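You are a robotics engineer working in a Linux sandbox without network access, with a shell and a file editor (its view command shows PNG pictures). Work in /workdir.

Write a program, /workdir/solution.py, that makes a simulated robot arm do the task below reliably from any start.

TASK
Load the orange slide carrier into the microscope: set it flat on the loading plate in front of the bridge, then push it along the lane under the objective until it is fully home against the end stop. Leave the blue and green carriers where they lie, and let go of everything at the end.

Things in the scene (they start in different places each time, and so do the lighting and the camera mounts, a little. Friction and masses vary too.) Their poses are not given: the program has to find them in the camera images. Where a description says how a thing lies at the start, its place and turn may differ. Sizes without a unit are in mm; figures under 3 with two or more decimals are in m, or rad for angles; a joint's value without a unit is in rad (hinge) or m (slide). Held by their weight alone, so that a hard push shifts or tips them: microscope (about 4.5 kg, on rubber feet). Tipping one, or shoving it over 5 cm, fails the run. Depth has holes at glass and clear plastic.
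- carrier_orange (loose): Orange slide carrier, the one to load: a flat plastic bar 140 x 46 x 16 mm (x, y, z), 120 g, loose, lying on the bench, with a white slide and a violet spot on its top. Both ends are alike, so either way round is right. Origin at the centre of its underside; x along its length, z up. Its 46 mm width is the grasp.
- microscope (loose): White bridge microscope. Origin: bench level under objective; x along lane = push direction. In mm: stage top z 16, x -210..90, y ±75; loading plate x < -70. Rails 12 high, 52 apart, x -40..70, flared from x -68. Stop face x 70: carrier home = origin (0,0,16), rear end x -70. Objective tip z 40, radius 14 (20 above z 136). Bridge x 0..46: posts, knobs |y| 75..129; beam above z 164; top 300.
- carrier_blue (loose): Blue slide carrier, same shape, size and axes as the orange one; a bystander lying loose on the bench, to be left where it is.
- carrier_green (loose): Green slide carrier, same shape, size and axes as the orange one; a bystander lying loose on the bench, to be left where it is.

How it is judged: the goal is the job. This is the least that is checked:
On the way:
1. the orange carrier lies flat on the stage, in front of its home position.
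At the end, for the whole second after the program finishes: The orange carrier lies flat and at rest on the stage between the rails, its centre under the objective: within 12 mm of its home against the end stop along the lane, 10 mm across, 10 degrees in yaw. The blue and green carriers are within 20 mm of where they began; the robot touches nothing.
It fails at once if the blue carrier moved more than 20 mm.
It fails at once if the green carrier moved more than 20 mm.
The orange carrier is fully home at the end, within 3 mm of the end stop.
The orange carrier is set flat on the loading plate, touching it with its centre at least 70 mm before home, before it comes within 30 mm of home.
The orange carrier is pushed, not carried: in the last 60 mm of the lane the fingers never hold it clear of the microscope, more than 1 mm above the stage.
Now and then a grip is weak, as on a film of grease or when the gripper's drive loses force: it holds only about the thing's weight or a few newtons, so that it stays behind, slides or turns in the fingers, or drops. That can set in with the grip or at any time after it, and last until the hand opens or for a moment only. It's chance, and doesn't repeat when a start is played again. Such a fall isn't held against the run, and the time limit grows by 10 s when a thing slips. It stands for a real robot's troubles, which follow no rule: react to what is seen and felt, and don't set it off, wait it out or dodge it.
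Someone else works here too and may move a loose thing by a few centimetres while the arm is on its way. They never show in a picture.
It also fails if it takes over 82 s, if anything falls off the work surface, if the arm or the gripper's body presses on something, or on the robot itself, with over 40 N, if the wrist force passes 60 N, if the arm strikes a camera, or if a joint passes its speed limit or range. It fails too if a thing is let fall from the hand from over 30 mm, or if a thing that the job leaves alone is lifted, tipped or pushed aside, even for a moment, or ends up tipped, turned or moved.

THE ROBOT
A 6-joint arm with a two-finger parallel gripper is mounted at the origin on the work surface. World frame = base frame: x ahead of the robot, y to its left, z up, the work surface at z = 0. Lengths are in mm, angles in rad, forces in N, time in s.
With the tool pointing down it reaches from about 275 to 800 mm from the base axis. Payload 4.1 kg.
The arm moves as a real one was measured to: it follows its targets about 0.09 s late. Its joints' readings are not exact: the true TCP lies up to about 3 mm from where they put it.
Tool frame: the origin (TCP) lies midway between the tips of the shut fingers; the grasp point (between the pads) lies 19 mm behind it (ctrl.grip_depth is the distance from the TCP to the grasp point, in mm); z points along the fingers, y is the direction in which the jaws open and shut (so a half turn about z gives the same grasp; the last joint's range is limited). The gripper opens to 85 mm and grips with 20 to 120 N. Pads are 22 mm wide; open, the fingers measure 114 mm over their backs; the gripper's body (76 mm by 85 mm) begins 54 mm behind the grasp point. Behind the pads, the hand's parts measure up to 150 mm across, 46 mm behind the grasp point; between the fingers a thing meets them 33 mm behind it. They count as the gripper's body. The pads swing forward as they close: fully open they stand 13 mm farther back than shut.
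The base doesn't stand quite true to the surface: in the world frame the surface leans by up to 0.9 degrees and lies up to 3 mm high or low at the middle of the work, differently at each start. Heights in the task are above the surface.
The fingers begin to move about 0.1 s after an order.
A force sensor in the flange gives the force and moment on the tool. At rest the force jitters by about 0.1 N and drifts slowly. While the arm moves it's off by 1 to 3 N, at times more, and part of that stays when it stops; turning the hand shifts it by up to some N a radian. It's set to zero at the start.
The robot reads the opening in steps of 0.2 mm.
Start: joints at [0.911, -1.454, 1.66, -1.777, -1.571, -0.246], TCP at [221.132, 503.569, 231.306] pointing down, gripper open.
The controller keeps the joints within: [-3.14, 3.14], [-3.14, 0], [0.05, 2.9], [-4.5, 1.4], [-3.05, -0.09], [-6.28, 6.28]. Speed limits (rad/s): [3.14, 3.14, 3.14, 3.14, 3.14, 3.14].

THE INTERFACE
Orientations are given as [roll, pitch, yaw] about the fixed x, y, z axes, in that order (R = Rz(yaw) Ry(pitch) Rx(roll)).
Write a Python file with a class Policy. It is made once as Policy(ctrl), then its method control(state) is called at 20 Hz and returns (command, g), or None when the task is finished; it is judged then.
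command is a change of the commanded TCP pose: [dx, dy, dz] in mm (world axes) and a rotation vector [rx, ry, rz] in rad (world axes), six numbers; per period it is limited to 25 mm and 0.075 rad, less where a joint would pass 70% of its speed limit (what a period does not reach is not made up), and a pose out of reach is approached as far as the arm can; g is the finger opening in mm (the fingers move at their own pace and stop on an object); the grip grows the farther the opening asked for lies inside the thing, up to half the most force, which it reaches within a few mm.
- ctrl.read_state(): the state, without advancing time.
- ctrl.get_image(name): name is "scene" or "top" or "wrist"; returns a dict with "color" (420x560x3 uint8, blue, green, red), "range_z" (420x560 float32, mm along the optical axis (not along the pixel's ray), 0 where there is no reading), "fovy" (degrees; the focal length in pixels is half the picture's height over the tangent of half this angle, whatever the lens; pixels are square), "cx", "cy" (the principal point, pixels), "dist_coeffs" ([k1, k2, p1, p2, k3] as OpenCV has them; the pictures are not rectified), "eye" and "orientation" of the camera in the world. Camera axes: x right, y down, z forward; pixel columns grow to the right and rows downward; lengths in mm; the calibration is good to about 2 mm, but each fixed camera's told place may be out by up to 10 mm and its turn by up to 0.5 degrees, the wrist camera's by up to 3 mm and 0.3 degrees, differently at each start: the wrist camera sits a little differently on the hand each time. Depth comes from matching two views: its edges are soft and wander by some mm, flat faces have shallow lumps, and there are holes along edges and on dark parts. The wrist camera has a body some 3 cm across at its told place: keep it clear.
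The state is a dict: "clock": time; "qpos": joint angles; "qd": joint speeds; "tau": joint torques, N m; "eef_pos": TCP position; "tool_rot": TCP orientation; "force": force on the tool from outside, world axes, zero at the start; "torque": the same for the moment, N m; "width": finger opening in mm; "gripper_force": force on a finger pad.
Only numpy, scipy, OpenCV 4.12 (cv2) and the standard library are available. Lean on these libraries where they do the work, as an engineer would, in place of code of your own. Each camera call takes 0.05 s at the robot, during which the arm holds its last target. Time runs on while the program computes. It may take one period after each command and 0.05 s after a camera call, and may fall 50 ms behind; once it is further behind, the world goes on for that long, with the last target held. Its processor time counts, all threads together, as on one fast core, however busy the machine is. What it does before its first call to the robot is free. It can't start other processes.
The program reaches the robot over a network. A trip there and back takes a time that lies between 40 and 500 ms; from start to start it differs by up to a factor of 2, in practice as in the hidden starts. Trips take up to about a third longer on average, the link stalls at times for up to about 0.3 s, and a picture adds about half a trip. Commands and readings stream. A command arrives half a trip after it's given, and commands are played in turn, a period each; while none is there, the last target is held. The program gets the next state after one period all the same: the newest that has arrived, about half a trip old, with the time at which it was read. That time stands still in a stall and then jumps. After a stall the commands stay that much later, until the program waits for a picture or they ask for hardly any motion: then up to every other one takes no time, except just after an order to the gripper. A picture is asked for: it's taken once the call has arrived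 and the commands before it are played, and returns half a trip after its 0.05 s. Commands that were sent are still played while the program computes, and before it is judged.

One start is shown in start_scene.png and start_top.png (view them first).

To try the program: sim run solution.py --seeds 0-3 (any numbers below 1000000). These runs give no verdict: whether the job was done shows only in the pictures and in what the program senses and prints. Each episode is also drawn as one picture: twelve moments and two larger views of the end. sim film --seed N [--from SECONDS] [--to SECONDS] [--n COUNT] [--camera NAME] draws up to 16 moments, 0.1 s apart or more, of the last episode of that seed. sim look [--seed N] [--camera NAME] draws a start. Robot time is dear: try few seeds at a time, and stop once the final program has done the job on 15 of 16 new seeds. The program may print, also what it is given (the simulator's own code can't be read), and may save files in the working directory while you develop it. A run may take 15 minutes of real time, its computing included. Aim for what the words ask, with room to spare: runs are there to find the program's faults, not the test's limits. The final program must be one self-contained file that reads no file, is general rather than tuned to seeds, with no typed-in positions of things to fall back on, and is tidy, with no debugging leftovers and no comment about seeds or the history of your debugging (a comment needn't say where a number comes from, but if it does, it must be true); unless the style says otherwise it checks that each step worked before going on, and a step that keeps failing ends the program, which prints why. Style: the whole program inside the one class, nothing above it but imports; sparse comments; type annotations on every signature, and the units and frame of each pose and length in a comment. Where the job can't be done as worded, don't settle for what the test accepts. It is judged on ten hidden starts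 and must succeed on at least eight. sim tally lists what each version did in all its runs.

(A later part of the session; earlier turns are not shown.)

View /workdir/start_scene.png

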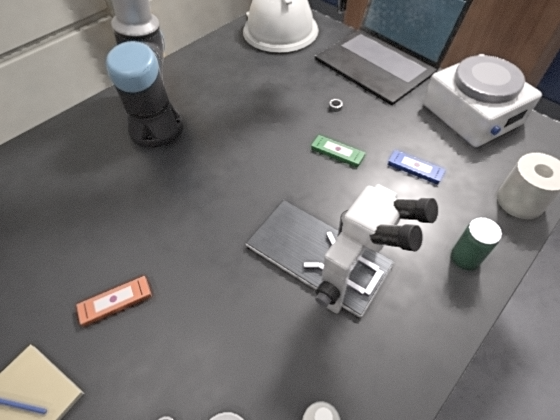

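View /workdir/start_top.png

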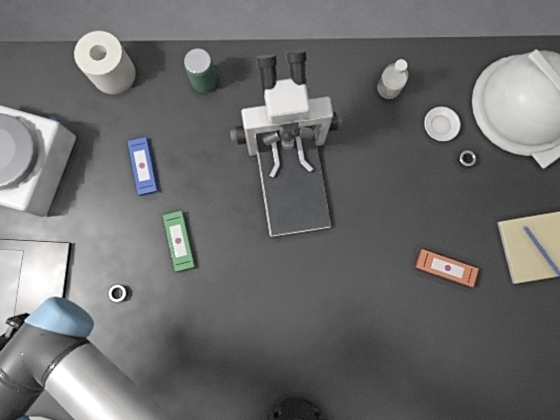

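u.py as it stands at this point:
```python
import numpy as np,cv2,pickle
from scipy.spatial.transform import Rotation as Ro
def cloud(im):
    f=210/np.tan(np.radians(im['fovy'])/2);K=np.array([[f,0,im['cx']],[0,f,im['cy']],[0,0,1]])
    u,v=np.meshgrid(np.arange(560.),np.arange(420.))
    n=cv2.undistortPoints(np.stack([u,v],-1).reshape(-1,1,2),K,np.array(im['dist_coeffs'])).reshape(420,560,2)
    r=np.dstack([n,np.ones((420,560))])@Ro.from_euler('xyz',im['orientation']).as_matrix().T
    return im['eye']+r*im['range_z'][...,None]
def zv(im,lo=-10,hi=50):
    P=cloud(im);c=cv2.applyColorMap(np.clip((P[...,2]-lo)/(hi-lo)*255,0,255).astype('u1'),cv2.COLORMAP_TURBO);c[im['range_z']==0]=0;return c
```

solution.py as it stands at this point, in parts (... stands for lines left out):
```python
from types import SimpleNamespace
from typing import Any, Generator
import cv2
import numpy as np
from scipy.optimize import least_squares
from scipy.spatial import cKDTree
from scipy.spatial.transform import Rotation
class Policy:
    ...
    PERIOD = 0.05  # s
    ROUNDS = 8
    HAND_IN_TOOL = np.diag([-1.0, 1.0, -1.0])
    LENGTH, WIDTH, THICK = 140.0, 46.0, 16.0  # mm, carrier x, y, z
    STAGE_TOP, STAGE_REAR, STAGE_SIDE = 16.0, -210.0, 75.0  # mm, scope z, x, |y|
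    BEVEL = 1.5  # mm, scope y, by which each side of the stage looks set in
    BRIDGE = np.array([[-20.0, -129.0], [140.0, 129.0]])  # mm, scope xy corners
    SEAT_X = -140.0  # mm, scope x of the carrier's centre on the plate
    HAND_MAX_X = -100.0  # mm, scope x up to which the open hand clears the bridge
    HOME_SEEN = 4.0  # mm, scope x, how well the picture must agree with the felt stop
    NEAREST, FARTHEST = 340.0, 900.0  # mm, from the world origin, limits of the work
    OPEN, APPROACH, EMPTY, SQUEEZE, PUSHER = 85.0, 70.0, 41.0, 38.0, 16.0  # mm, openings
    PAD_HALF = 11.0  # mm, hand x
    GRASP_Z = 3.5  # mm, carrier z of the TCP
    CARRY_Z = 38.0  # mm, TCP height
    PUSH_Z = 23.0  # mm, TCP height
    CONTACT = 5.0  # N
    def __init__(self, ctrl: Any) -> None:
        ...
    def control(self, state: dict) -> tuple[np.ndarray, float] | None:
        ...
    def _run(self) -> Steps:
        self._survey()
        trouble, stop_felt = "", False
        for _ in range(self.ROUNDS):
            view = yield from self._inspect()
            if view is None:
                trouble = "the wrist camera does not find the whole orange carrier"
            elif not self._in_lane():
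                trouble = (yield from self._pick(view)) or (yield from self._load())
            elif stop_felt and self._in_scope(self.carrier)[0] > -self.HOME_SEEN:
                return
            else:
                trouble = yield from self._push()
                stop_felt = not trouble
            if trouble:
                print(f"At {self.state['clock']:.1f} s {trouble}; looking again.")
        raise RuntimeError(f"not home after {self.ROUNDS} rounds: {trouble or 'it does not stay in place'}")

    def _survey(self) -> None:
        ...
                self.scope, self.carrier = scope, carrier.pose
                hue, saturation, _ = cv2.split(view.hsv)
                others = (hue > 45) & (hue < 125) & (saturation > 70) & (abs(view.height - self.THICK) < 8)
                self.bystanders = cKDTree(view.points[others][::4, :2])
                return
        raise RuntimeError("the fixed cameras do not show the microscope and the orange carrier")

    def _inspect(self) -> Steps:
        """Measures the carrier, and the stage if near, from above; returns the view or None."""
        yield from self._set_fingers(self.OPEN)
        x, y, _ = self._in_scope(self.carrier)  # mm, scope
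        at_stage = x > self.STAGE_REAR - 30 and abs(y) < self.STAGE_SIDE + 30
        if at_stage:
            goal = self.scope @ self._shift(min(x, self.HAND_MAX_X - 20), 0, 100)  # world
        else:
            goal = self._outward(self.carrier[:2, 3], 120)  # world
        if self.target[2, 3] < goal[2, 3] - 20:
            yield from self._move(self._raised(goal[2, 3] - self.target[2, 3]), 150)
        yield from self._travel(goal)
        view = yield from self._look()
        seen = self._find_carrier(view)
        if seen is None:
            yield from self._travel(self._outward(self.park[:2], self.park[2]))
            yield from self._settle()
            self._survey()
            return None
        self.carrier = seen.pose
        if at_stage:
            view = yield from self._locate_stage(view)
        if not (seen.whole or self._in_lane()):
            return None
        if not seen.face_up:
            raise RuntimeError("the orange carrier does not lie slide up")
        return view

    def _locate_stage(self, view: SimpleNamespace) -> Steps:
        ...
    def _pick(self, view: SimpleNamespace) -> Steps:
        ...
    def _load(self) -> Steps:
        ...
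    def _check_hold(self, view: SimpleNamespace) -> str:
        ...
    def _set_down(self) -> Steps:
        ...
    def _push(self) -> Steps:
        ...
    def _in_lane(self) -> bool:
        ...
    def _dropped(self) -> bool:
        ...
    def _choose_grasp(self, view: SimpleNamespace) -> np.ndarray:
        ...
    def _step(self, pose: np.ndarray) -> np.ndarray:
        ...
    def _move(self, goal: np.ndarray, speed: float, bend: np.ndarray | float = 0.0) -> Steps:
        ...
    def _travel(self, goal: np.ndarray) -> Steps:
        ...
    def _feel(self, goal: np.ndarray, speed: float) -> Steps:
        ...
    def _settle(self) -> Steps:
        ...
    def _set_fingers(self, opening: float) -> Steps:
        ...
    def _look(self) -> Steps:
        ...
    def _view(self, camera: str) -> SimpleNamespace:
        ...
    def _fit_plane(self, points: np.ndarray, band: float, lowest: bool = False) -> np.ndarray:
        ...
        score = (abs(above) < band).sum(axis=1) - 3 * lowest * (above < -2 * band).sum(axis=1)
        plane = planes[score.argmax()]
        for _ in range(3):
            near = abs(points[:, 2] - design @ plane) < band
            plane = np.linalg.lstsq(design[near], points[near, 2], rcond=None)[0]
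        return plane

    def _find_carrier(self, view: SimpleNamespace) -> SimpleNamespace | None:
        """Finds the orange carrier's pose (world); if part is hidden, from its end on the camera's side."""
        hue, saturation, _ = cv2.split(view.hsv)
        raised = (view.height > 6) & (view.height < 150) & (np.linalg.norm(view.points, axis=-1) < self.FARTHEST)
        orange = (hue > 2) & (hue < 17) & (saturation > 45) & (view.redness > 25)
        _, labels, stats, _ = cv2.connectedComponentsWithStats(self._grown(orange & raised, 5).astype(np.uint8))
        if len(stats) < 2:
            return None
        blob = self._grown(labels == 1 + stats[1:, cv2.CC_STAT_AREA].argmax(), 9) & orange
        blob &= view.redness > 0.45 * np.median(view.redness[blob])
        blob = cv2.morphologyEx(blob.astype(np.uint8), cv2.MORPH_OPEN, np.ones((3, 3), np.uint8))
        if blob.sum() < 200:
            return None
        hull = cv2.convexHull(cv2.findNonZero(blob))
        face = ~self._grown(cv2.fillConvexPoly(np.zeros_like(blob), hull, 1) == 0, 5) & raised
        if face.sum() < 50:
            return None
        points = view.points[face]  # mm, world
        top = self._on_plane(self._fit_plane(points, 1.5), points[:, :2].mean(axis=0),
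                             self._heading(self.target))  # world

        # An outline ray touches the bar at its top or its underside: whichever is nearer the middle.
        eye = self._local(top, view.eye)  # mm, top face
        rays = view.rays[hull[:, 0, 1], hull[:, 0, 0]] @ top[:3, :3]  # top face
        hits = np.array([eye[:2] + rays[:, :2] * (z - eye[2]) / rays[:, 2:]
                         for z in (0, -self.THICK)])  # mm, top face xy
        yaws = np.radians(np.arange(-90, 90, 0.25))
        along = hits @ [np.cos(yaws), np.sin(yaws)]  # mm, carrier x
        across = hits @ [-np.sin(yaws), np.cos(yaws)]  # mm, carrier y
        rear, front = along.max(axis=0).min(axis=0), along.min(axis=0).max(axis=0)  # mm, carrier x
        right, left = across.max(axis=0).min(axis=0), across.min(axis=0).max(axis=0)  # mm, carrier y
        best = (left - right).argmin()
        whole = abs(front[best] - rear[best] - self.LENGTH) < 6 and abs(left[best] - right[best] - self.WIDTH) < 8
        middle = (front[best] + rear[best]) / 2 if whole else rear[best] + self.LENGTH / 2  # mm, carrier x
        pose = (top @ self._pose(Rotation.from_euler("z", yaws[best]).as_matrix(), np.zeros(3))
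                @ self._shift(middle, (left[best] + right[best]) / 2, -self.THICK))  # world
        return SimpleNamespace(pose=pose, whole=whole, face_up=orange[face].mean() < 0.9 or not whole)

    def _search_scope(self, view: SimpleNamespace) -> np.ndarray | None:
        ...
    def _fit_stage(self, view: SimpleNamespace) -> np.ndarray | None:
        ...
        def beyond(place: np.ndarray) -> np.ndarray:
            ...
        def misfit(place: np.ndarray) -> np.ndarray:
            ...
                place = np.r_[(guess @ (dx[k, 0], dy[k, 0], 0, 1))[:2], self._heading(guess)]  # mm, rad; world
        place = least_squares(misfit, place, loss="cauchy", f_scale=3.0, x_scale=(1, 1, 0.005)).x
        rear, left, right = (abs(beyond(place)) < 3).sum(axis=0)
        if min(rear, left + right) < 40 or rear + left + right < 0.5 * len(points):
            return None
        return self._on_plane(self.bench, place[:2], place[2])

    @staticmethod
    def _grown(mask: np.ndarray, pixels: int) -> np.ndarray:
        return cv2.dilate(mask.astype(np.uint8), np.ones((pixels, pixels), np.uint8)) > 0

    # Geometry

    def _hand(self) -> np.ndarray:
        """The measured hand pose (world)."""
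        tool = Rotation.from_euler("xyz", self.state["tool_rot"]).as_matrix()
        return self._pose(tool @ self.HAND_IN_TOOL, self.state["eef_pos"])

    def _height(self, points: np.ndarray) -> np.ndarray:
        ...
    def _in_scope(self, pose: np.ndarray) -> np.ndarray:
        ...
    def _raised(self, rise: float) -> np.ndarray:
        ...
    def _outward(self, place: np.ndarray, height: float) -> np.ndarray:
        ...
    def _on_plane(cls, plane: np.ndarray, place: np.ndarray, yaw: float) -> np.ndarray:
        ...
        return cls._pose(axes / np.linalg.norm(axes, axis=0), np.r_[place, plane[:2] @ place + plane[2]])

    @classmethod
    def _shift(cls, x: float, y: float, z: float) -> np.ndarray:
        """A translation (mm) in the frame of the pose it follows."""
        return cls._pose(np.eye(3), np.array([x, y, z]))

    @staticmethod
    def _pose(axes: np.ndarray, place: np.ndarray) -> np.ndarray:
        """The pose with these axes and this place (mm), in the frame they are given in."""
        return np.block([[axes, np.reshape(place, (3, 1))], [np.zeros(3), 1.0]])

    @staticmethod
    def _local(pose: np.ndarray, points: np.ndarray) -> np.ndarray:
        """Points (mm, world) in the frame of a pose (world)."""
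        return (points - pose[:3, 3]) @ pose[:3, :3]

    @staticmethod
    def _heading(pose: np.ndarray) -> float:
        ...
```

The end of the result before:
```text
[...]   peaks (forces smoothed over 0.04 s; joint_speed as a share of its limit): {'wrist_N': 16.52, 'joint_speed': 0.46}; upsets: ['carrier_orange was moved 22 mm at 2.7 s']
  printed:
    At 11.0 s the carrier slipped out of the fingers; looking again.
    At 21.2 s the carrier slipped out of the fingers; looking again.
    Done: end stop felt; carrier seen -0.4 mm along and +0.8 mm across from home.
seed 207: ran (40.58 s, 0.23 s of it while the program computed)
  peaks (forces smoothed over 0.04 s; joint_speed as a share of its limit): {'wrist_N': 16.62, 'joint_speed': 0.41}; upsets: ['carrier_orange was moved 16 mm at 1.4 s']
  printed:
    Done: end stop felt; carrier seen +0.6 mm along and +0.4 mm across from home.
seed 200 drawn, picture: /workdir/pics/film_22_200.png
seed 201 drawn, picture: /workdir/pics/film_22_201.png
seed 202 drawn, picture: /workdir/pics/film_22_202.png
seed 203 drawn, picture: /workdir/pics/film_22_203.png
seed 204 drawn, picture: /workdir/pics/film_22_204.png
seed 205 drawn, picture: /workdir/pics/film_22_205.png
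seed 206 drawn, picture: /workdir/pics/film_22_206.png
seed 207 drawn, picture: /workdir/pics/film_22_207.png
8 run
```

```bash
cd /workdir; cat solution.py hook.py > dev.py; sim run dev.py --seeds 205 | tee o.txt | tail -32; k=$(awk '/dump/{print $2}' o.txt); python3 -c "
import pickle,cv2
im=pickle.load(open('d/r$k.pkl','rb'))[0][-1][2]
from u import *
cv2.imwrite('m.png',cv2.resize(np.hstack([im['color'][200:400,140:380],zv(im,0,50)[200:400,140:380]]),None,fx=3.5,fy=3.5,interpolation=cv2.INTER_NEAREST))"
```

View /workdir/m.png

```text
      12.7 held [ 0.6 -0.1 -4. ] [ 0.1 -0.1 -0.2] False
      14.4 held [ 0.1 -0.1 -4.1] [ 0.1 -0.1 -0.2] False
      stage d [ 0.2 -4.2 -0.8] -1.8 at [671.9 -64.2] -7
      18.2 feel v=4 True left=1.7 at [-140.3   -0.    19.3] dF [-2.4  1.3 17.6] max 18.3
      20.7 car [-139.8    0.4   16.6] [ 0.1 -0.1  0.3] True
      stage d [ 0.2  0.2 -0. ] 0.0 at [672. -64.] -7
      24.1 feel v=12 False left=0.0 at [-235.   -0.   23.] dF [ 0.1 -0.1 -0.1] max 1.9
      31.3 feel v=22 False left=0.0 at [-90.   0.  23.] dF [-0.  -0.6  0.1] max 1.3
      35.2 feel v=3 True left=5.0 at [-79.   0.  23.] dF [-9.3  0.7  6. ] max 11.1
      38.9 car [-14.1 -26.1  16.8] [  0.7  -0.6 -25.7] False
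      stage d [-0.2 -0.1 -0. ] -0.0 at [671.8 -64. ] -7
    At 38.9 s the wrist camera does not find the whole orange carrier; looking again.
      40.1 car [-12.4 -24.2  16.5] [  0.7  -0.1 -23.5] False
      stage d [ 0.4 -0.  -0. ] -0.0 at [672.2 -64.1] -7
    At 40.1 s the wrist camera does not find the whole orange carrier; looking again.
      40.8 car [-13.6 -24.8  16.5] [  0.4  -0.1 -24.2] False
      stage d [ 0.   0.2 -0. ] 0.1 at [672.2 -63.9] -7
    At 40.8 s the wrist camera does not find the whole orange carrier; looking again.
      41.3 car [-13.1 -24.4  16.6] [  0.4  -0.3 -23.7] False
      stage d [ 0.  -0.6  0.1] -0.2 at [672.2 -64.4] -7
    At 41.3 s the wrist camera does not find the whole orange carrier; looking again.
      42.0 car [-13.8 -24.5  16.5] [  0.6  -0.1 -24.2] False
      stage d [ 0.1  0.6 -0.1] 0.3 at [672.3 -63.8] -7
    At 42.0 s the wrist camera does not find the whole orange carrier; looking again.
      42.8 car [-13.1 -24.4  16.5] [  0.5  -0.1 -23.5] False
      stage d [-0.1 -0.1  0. ] -0.1 at [672.2 -63.9] -7
    At 42.8 s the wrist camera does not find the whole orange carrier; looking again.
    Stopped: not home after 8 rounds: the wrist camera does not find the whole orange carrier.
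    peak [-14.8   2.3   9.8] 35.5 q6 -3.5 -0.2
    dump 27814
seed 205 drawn, picture: /workdir/pics/film_23_205.png
1 run
```

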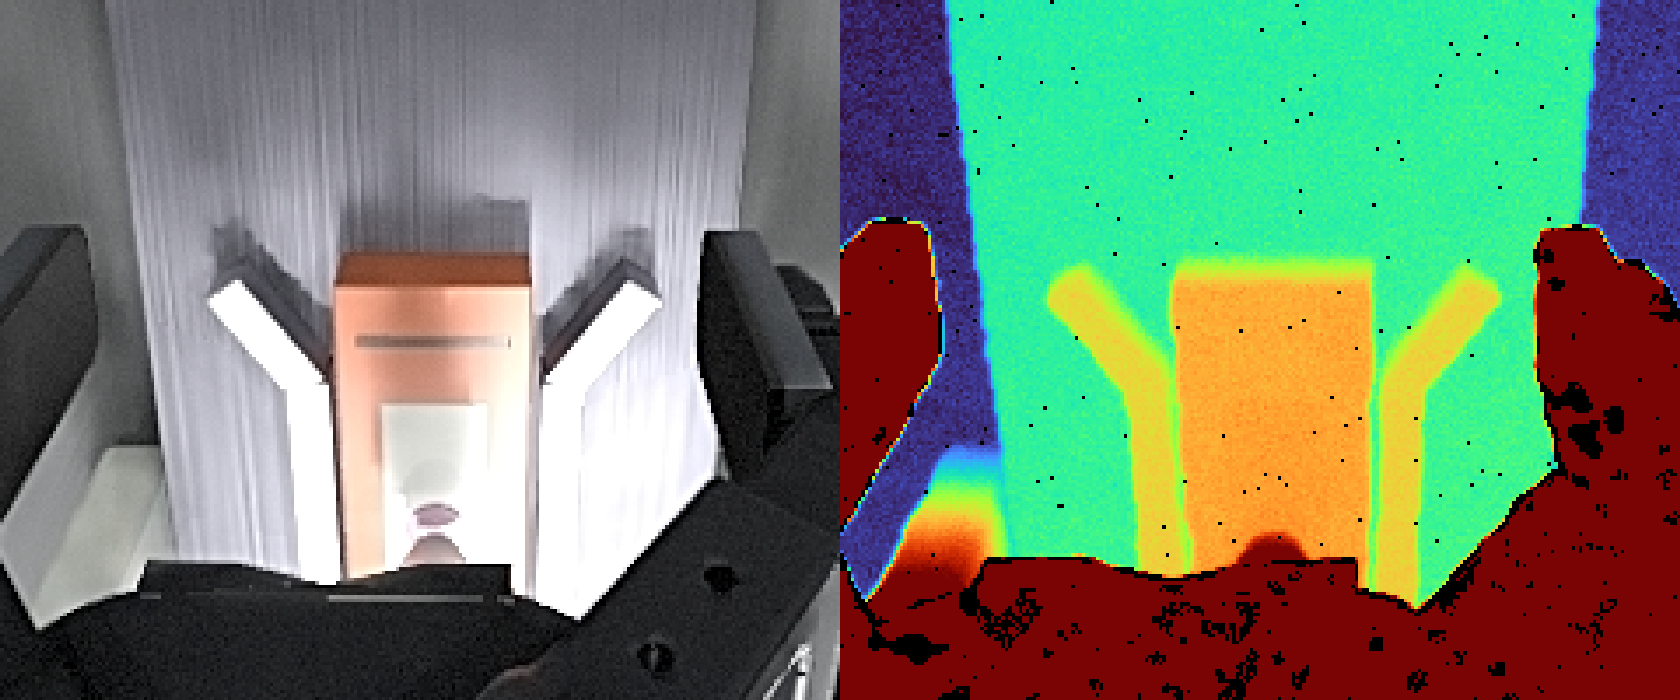

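```bash
cd /workdir; cp solution.py old.py; python3 - <<'E'
s=open('solution.py').read()
def rep(a,b):
    global s
    assert s.count(a)==1,a
    s=s.replace(a,b)
a=s.index("    def _find_carrier(");b=s.index("        # An outline ray touches")
s=s[:a]+'''    def _outline_carrier(self, view: SimpleNamespace) -> tuple[np.ndarray, np.ndarray, bool] | None:
        """Returns the orange carrier's hull (pixels), a pose on its top face (world), and if that is plain."""
        hue, saturation, value = cv2.split(view.hsv)
        raised = (view.height > 6) & (view.height < 150) & (np.linalg.norm(view.points, axis=-1) < self.FARTHEST)
        orange = (hue > 2) & (hue < 17) & (saturation > 45) & (view.redness > 25)
        _, labels, stats, _ = cv2.connectedComponentsWithStats(self._grown(orange & raised, 5).astype(np.uint8))
        if len(stats) < 2:
            return None
        blob = self._grown(labels == 1 + stats[1:, cv2.CC_STAT_AREA].argmax(), 9) & orange
        blob &= view.redness > 0.45 * np.median(view.redness[blob])
        blob = self._grown(~self._grown(~blob, 3), 3)
        if blob.sum() < 100:
            return None
        # Glare bleaches the top, so bright pixels that adjoin it in its plane belong to it too.
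        bright = (value > 190) & raised
        face = self._grown(blob, 9) & (bright | blob) & raised
        for _ in range(2):
            if face.sum() < 50:
                return None
            points = view.points[face]  # mm, world
            top = self._on_plane(self._fit_plane(points, 1.5), points[:, :2].mean(axis=0),
                                 self._heading(self.target))  # world
            flush = bright & (abs(self._local(top, view.points)[..., 2]) < 1.5)
            both = blob | self._grown(~self._grown(~flush, 3), 3)
            labels = cv2.connectedComponents(self._grown(both, 3).astype(np.uint8))[1]
            hull = cv2.convexHull(cv2.findNonZero((both & np.isin(labels, np.unique(labels[blob]))).astype(np.uint8)))
            face = ~self._grown(cv2.fillConvexPoly(np.zeros_like(hue), hull, 1) == 0, 5) & raised
        return hull[:, 0], top, bool((orange & face).sum() > 0.9 * face.sum())

    def _find_carrier(self, view: SimpleNamespace) -> SimpleNamespace | None:
        """Finds the orange carrier's pose (world); if part is hidden, from its end on the camera's side."""
        outline = self._outline_carrier(view)
        if outline is None:
            return None
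        hull, top, plain = outline
'''+s[b:]
rep("view.rays[hull[:, 0, 1], hull[:, 0, 0]]","view.rays[hull[:, 1], hull[:, 0]]")
rep("face_up=orange[face].mean() < 0.9 or not whole","face_up=not (whole and plain)")
s=s.replace("self._grown(~self._grown(~blob, 3), 3)","self._despeckled(blob)").replace("self._grown(~self._grown(~flush, 3), 3)","self._despeckled(flush)")
rep('''            hull = cv2.convexHull(cv2.findNonZero((both & np.isin(labels, np.unique(labels[blob]))).astype(np.uint8)))
''','''            both &= np.isin(labels, np.unique(labels[blob]))
            hull = cv2.convexHull(cv2.findNonZero(both.astype(np.uint8)))
''')
rep('''    # Geometry
''','''    @staticmethod
    def _despeckled(mask: np.ndarray) -> np.ndarray:
        return cv2.morphologyEx(mask.astype(np.uint8), cv2.MORPH_OPEN, np.ones((3, 3), np.uint8)) > 0

    # Geometry
''')
rep('''        trouble, stop_felt = "", False
''','''        trouble, stop_felt, misses = "", False, 0
''')
rep('''self._inspect()
            if view is None:
''','''self._inspect((0, 35, -35)[misses % 3])
            misses = misses + 1 if view is None else 0
            if view is None:
''')
rep('''_inspect(self) -> Steps:
        """Measures the carrier, and the stage if near, from above; returns the view or None."""''','''_inspect(self, aside: float) -> Steps:
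        """Measures the carrier, and the stage if near, from above and aside (mm, hand y); returns the view."""''')
rep("- 20), 0, 100)  # world","- 20), aside, 100)  # world")
rep("self._outward(self.carrier[:2, 3], 120)  # world","self._outward(self.carrier[:2, 3], 120) @ self._shift(0, aside, 0)  # world")
open('solution.py','w').write(s)
E
cat > off4.py <<'E'
from u import *
import glob,old,solution,time
np.set_printoptions(precision=1,suppress=True,linewidth=200)
o=pickle.load(open('d/p0.pkl','rb'))
class C:
    def read_state(s):return o['st']
    def get_image(s,n):return s.im
c=C();rng=np.random.default_rng(0);E=[]
def dd(A,B):
    T=np.linalg.inv(A)@B;return np.r_[T[:3,3],np.degrees(Ro.from_matrix(T[:3,:3]).as_euler('xyz'))]
for f in sorted(glob.glob('d/r*.pkl')):
    a,b=old.Policy(c),solution.Policy(c)
    for i,(n,t,im,tg,sc) in enumerate(pickle.load(open(f,'rb'))[0]):
        c.im=im;a.target=b.target=tg
        ka=a._find_carrier(a._view(n));t0=time.time();kb=b._find_carrier(b._view(n));t0=time.time()-t0
        e=dd(ka.pose,kb.pose)
        if abs(e).max()>1.2 or ka.whole!=kb.whole or not kb.face_up: print(f,i,n,e,ka.whole,kb.whole,kb.face_up,'in scope',dd(sc,kb.pose),round(t0,2))
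        if n=='wrist' and i<4:
            v=b._view(n);h=b._outline_carrier(v)[0];cen=h[rng.integers(len(h))]*.6+h.mean(0)*.4
            u,w=np.meshgrid(np.arange(560),np.arange(420));g=230*np.exp(-((u-cen[0])**2+(w-cen[1])**2)/2/45**2)
            c.im=dict(im,color=np.clip(im['color']+g[...,None],0,255).astype('u1'));kg=b._find_carrier(b._view(n))
            e=dd(kb.pose,kg.pose);E.append(abs(e))
            if abs(e).max()>2 or kg.whole!=kb.whole: print('   glare',f,i,e,kb.whole,kg.whole)
print(len(E),np.median(E,0),np.max(E,0))
E
python3 off4.py
```

```text
d/r12592.pkl 0 top [ 0.  -0.4 -0.  -3.4  0.   0. ] True True True in scope [ 481.8 -320.     1.8   -3.8    0.5 -140.9] 0.04
d/r15101.pkl 0 top [ 0.1 -0.9 -0.2 -5.3 -2.4 -0.1] True True True in scope [ 416.4  200.1   -5.5   -2.4   -1.1 -118.2] 0.04
d/r15132.pkl 0 top [-0.1 -0.3 -0.3 -2.2  0.   0.1] True True True in scope [560.4 441.9   2.3  -4.9  -0.8 173.4] 0.05
d/r27814.pkl 0 top [ 0.2  0.5  0.5  3.9 -1.1  0.1] True True True in scope [ 409.6  160.2    1.     5.6   -1.5 -160.4] 0.04
d/r27814.pkl 7 wrist [ 1.9 29.  -0.1 -0.3  0.1 25.2] False False True in scope [ 0.2 -0.9 17.1  0.1 -0.7 -0.5] 0.03
d/r27814.pkl 8 wrist [ 2.2 26.7 -0.  -0.3 -0.  23.2] False False True in scope [ 0.2 -0.6 16.8  0.3 -0.4 -0.2] 0.03
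d/r27814.pkl 9 wrist [ 2.1 28.5  0.1 -0.2 -0.2 25. ] False False True in scope [ 0.1  0.3 16.9  0.2 -0.4  0.8] 0.03
d/r27814.pkl 10 wrist [ 2.6 26.5  0.  -0.1 -0.1 23. ] False False True in scope [-0.  -1.2 16.9  0.2 -0.5 -0.7] 0.03
d/r27814.pkl 11 wrist [ 2.6 28.2  0.1 -0.4 -0.1 24.8] False False True in scope [ 0.1  0.2 16.9  0.1 -0.4  0.5] 0.03
d/r27814.pkl 12 wrist [ 2.6 27.2  0.1 -0.2 -0.1 23.5] False False True in scope [ 0.2 -0.5 16.8  0.3 -0.4  0. ] 0.03
d/r90376.pkl 0 top [ 0.2 -0.  -0.7 -1.6 -0.7 -0.3] True True True in scope [ 386.3 -312.3   -6.    -0.5    1.  -171.2] 0.04
24 [0.5 0.2 0.  0.  0.  0.2] [1.  0.8 0.1 0.2 0.1 0.8]
```

```bash
cd /workdir; awk 'length>116' solution.py; sim run solution.py --seeds 300-307
```

```text
seed 300: ran (41.11 s, 0.42 s of it while the program computed)
  peaks (forces smoothed over 0.04 s; joint_speed as a share of its limit): {'wrist_N': 18.09, 'joint_speed': 0.43}; upsets: ['carrier_orange was moved 15 mm at 2.4 s']
  printed:
    Done: end stop felt; carrier seen +0.0 mm along and +0.9 mm across from home.
seed 301: ran (40.93 s, 0.43 s of it while the program computed)
  peaks (forces smoothed over 0.04 s; joint_speed as a share of its limit): {'wrist_N': 17.47, 'joint_speed': 0.48}; upsets: ['carrier_orange was moved 23 mm at 2.3 s']
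  printed:
    Done: end stop felt; carrier seen +2.8 mm along and -1.1 mm across from home.
seed 302: ran (43.33 s, 0.37 s of it while the program computed)
  peaks (forces smoothed over 0.04 s; joint_speed as a share of its limit): {'wrist_N': 23.3, 'joint_speed': 0.41}; upsets: ['carrier_orange was moved 35 mm at 3.9 s']
  printed:
    Done: end stop felt; carrier seen -0.2 mm along and -0.6 mm across from home.
seed 303: ran (40.16 s, 0.3 s of it while the program computed)
  peaks (forces smoothed over 0.04 s; joint_speed as a share of its limit): {'wrist_N': 16.82, 'joint_speed': 0.46}
  printed:
    Done: end stop felt; carrier seen +1.1 mm along and +2.8 mm across from home.
seed 304: ran (43.18 s, 0.29 s of it while the program computed)
  peaks (forces smoothed over 0.04 s; joint_speed as a share of its limit): {'wrist_N': 21.73, 'joint_speed': 0.44}
  printed:
    Done: end stop felt; carrier seen +0.8 mm along and +0.5 mm across from home.
seed 305: ran (43.97 s, 0.38 s of it while the program computed)
  peaks (forces smoothed over 0.04 s; joint_speed as a share of its limit): {'wrist_N': 18.37, 'joint_speed': 0.43}; upsets: ['carrier_orange was moved 32 mm at 3.2 s']
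  printed:
    Done: end stop felt; carrier seen +0.5 mm along and -0.7 mm across from home.
seed 306: ran (40.95 s, 0.3 s of it while the program computed)
  peaks (forces smoothed over 0.04 s; joint_speed as a share of its limit): {'wrist_N': 26.07, 'joint_speed': 0.42}; upsets: ['carrier_orange was moved 31 mm at 1.7 s']
  printed:
    Done: end stop felt; carrier seen +2.2 mm along and -0.1 mm across from home.
seed 307: ran (45.13 s, 0.27 s of it while the program computed)
  peaks (forces smoothed over 0.04 s; joint_speed as a share of its limit): {'wrist_N': 19.41, 'joint_speed': 0.38}
  printed:
    Done: end stop felt; carrier seen +1.6 mm along and +1.5 mm across from home.
seed 300 drawn, picture: /workdir/pics/film_31_300.png
seed 301 drawn, picture: /workdir/pics/film_31_301.png
seed 302 drawn, picture: /workdir/pics/film_31_302.png
seed 303 drawn, picture: /workdir/pics/film_31_303.png
seed 304 drawn, picture: /workdir/pics/film_31_304.png
seed 305 drawn, picture: /workdir/pics/film_31_305.png
seed 306 drawn, picture: /workdir/pics/film_31_306.png
seed 307 drawn, picture: /workdir/pics/film_31_307.png
8 run
```

```bash
cd /workdir; sim run solution.py --seeds 308-315 | tee o.txt; python3 - <<'E'
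import cv2,glob,numpy as np
T=[];U=[]
for s in range(300,316):
    I=cv2.imread(glob.glob(f'pics/film_*_{s}.png')[0])
    w=cv2.resize(I[930:1090,200:380],None,fx=2,fy=2);cv2.putText(w,str(s),(5,25),0,.9,(0,255,255),2);T.append(w)
    a=cv2.addWeighted(I[0:225,0:300],.5,I[450:675,900:1200],.5,0);a=cv2.resize(a,None,fx=1.6,fy=1.6);cv2.putText(a,str(s),(5,345),0,.9,(0,255,255),2);U.append(a)
for n,L in(('m',T),('m2',U)): cv2.imwrite(n+'.png',np.vstack([np.hstack(L[i:i+4]) for i in range(0,16,4)]))
E
sim tally
```

View /workdir/m.png

View /workdir/m2.png

```text
seed 308: ran (41.46 s, 0.26 s of it while the program computed)
  peaks (forces smoothed over 0.04 s; joint_speed as a share of its limit): {'wrist_N': 19.52, 'joint_speed': 0.5}; upsets: ['carrier_orange was moved 21 mm at 2.3 s']
  printed:
    Done: end stop felt; carrier seen +2.4 mm along and +0.4 mm across from home.
seed 309: ran (42.14 s, 0.28 s of it while the program computed)
  peaks (forces smoothed over 0.04 s; joint_speed as a share of its limit): {'wrist_N': 20.35, 'joint_speed': 0.4}
  printed:
    Done: end stop felt; carrier seen -0.3 mm along and +0.1 mm across from home.
seed 310: ran (41.81 s, 0.37 s of it while the program computed)
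  peaks (forces smoothed over 0.04 s; joint_speed as a share of its limit): {'wrist_N': 17.1, 'joint_speed': 0.42}
  printed:
    Done: end stop felt; carrier seen -0.9 mm along and +1.5 mm across from home.
seed 311: ran (41.06 s, 0.38 s of it while the program computed)
  peaks (forces smoothed over 0.04 s; joint_speed as a share of its limit): {'wrist_N': 16.07, 'joint_speed': 0.41}
  printed:
    Done: end stop felt; carrier seen +1.7 mm along and +0.0 mm across from home.
seed 312: ran (43.21 s, 0.29 s of it while the program computed)
  peaks (forces smoothed over 0.04 s; joint_speed as a share of its limit): {'wrist_N': 19.8, 'joint_speed': 0.44}; upsets: ['carrier_orange was moved 31 mm at 3.7 s']
  printed:
    Done: end stop felt; carrier seen -1.3 mm along and +1.0 mm across from home.
seed 313: ran (40.35 s, 0.21 s of it while the program computed)
  peaks (forces smoothed over 0.04 s; joint_speed as a share of its limit): {'wrist_N': 15.04, 'joint_speed': 0.46}; upsets: ['carrier_orange was moved 16 mm at 1.9 s']
  printed:
    Done: end stop felt; carrier seen -0.1 mm along and +1.5 mm across from home.
seed 314: ran (40.81 s, 0.31 s of it while the program computed)
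  peaks (forces smoothed over 0.04 s; joint_speed as a share of its limit): {'wrist_N': 14.93, 'joint_speed': 0.45}; upsets: ['carrier_orange was moved 18 mm at 2.3 s']
  printed:
    Done: end stop felt; carrier seen +1.2 mm along and -0.0 mm across from home.
seed 315: ran (39.73 s, 0.24 s of it while the program computed)
  peaks (forces smoothed over 0.04 s; joint_speed as a share of its limit): {'wrist_N': 17.4, 'joint_speed': 0.51}
  printed:
    Done: end stop felt; carrier seen +2.1 mm along and -1.4 mm across from home.
seed 308 drawn, picture: /workdir/pics/film_39_308.png
seed 309 drawn, picture: /workdir/pics/film_39_309.png
seed 310 drawn, picture: /workdir/pics/film_39_310.png
seed 311 drawn, picture: /workdir/pics/film_39_311.png
seed 312 drawn, picture: /workdir/pics/film_39_312.png
seed 313 drawn, picture: /workdir/pics/film_39_313.png
seed 314 drawn, picture: /workdir/pics/film_39_314.png
seed 315 drawn, picture: /workdir/pics/film_39_315.png
8 run
version 1, probe0.py: 1 runs, on seeds 1; peak wrist force 0 N, highest fall 0 mm, largest shift of a thing to be left alone 0 mm
version 2, probe1.py: 1 runs, on seeds 1; peak wrist force 34 N, highest fall 0 mm, largest shift of a thing to be left alone 0 mm
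version 3, dev.py: 2 runs, on seeds 2-3; peak wrist force 17 N, highest fall 0 mm, largest shift of a thing to be left alone 0 mm
version 4, dev.py: 4 runs, on seeds 3-6; peak wrist force 21 N, highest fall 0 mm, largest shift of a thing to be left alone 0 mm
version 5, inj1.py: 1 runs, on seeds 7; peak wrist force 22 N, highest fall 5 mm, largest shift of a thing to be left alone 0 mm
version 6, inj2.py: 1 runs, on seeds 8; peak wrist force 22 N, highest fall 22 mm, largest shift of a thing to be left alone 0 mm
version 7, solution.py: 4 runs, on seeds 100-103; peak wrist force 24 N, highest fall 0 mm, largest shift of a thing to be left alone 0 mm
version 8, solution.py: 8 runs, on seeds 200-207; peak wrist force 20 N, highest fall 0 mm, largest shift of a thing to be left alone 0 mm
version 9, dev.py: 1 runs, on seeds 205; peak wrist force 17 N, highest fall 0 mm, largest shift of a thing to be left alone 0 mm
version 10, solution.py as it stands: 16 runs, on seeds 300-315; peak wrist force 26 N, highest fall 0 mm, largest shift of a thing to be left alone 0 mm
```

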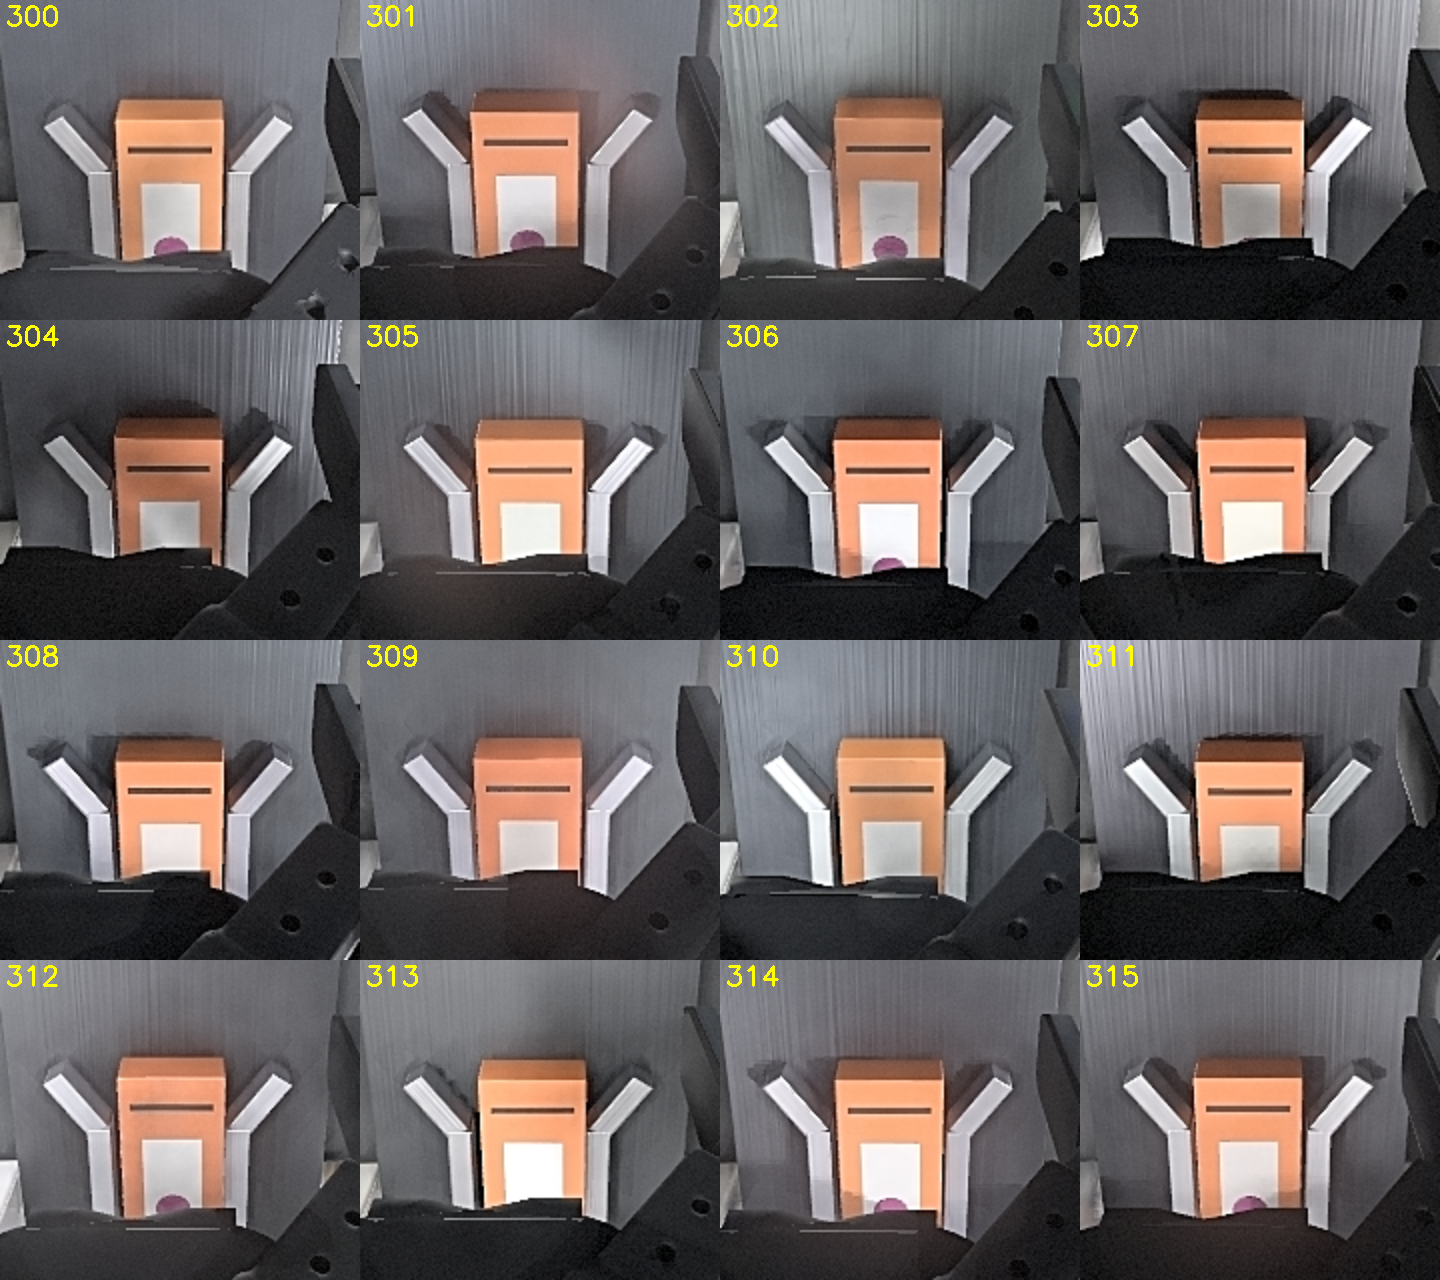

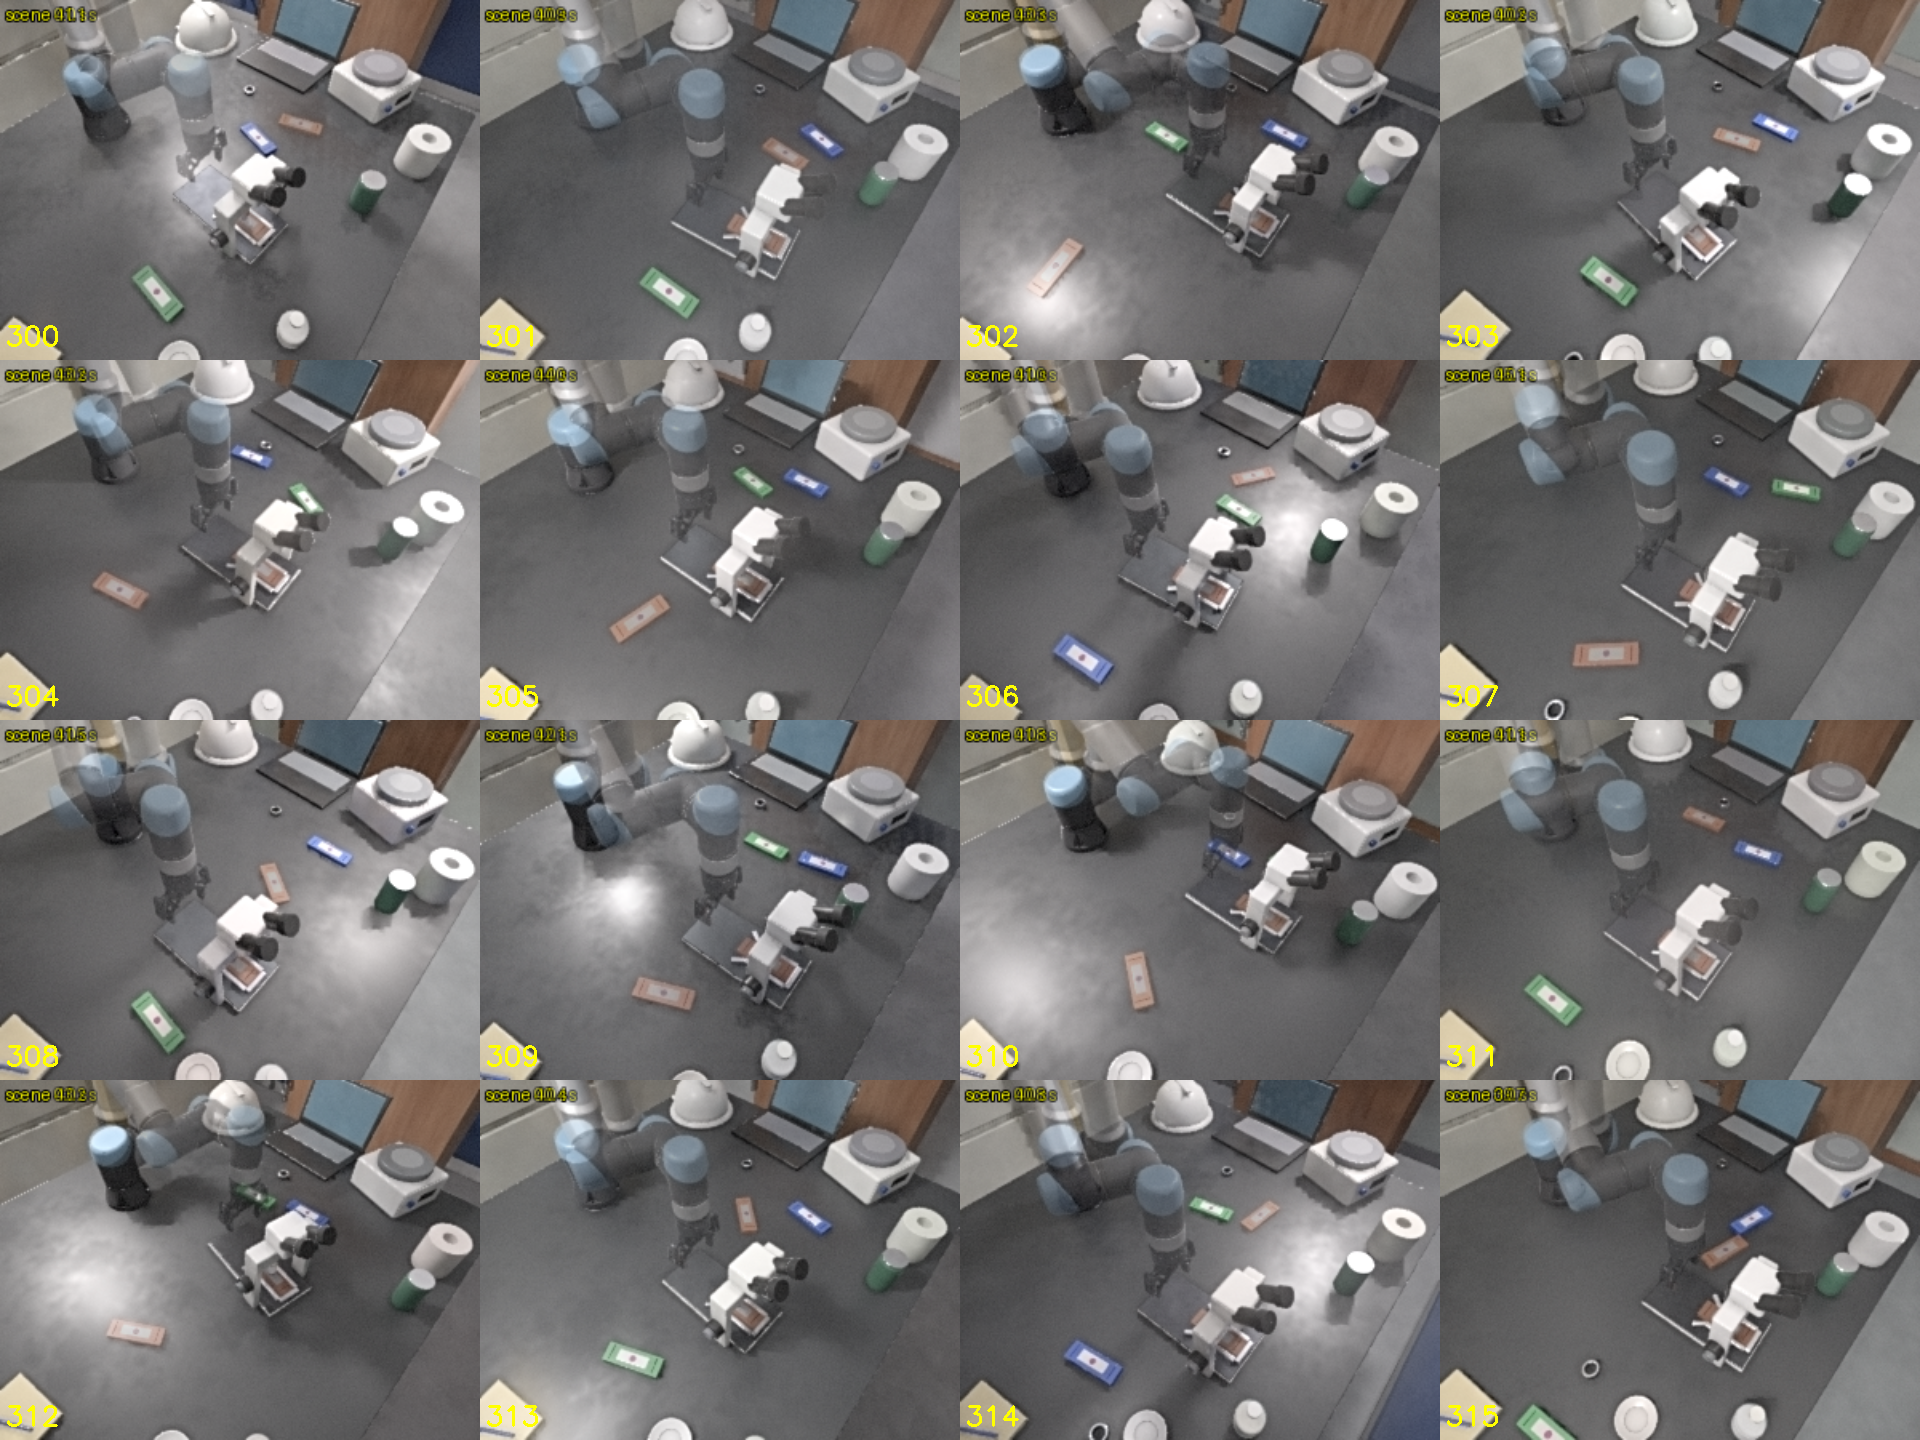

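```bash
cd /workdir; rm -rf d __pycache__ probe?.py off*.py old.py dev.py hook.py inj*.py lg.py show.py u.py m.png m2.png o.txt; ls; grep -nE "seed|open\(|pickle|lambda" solution.py; sim tally | tail -1
```

```text
pics
solution.py
start_scene.png
start_top.png
version 10, solution.py as it stands: 16 runs, on seeds 300-315; peak wrist force 26 N, highest fall 0 mm, largest shift of a thing to be left alone 0 mm
```

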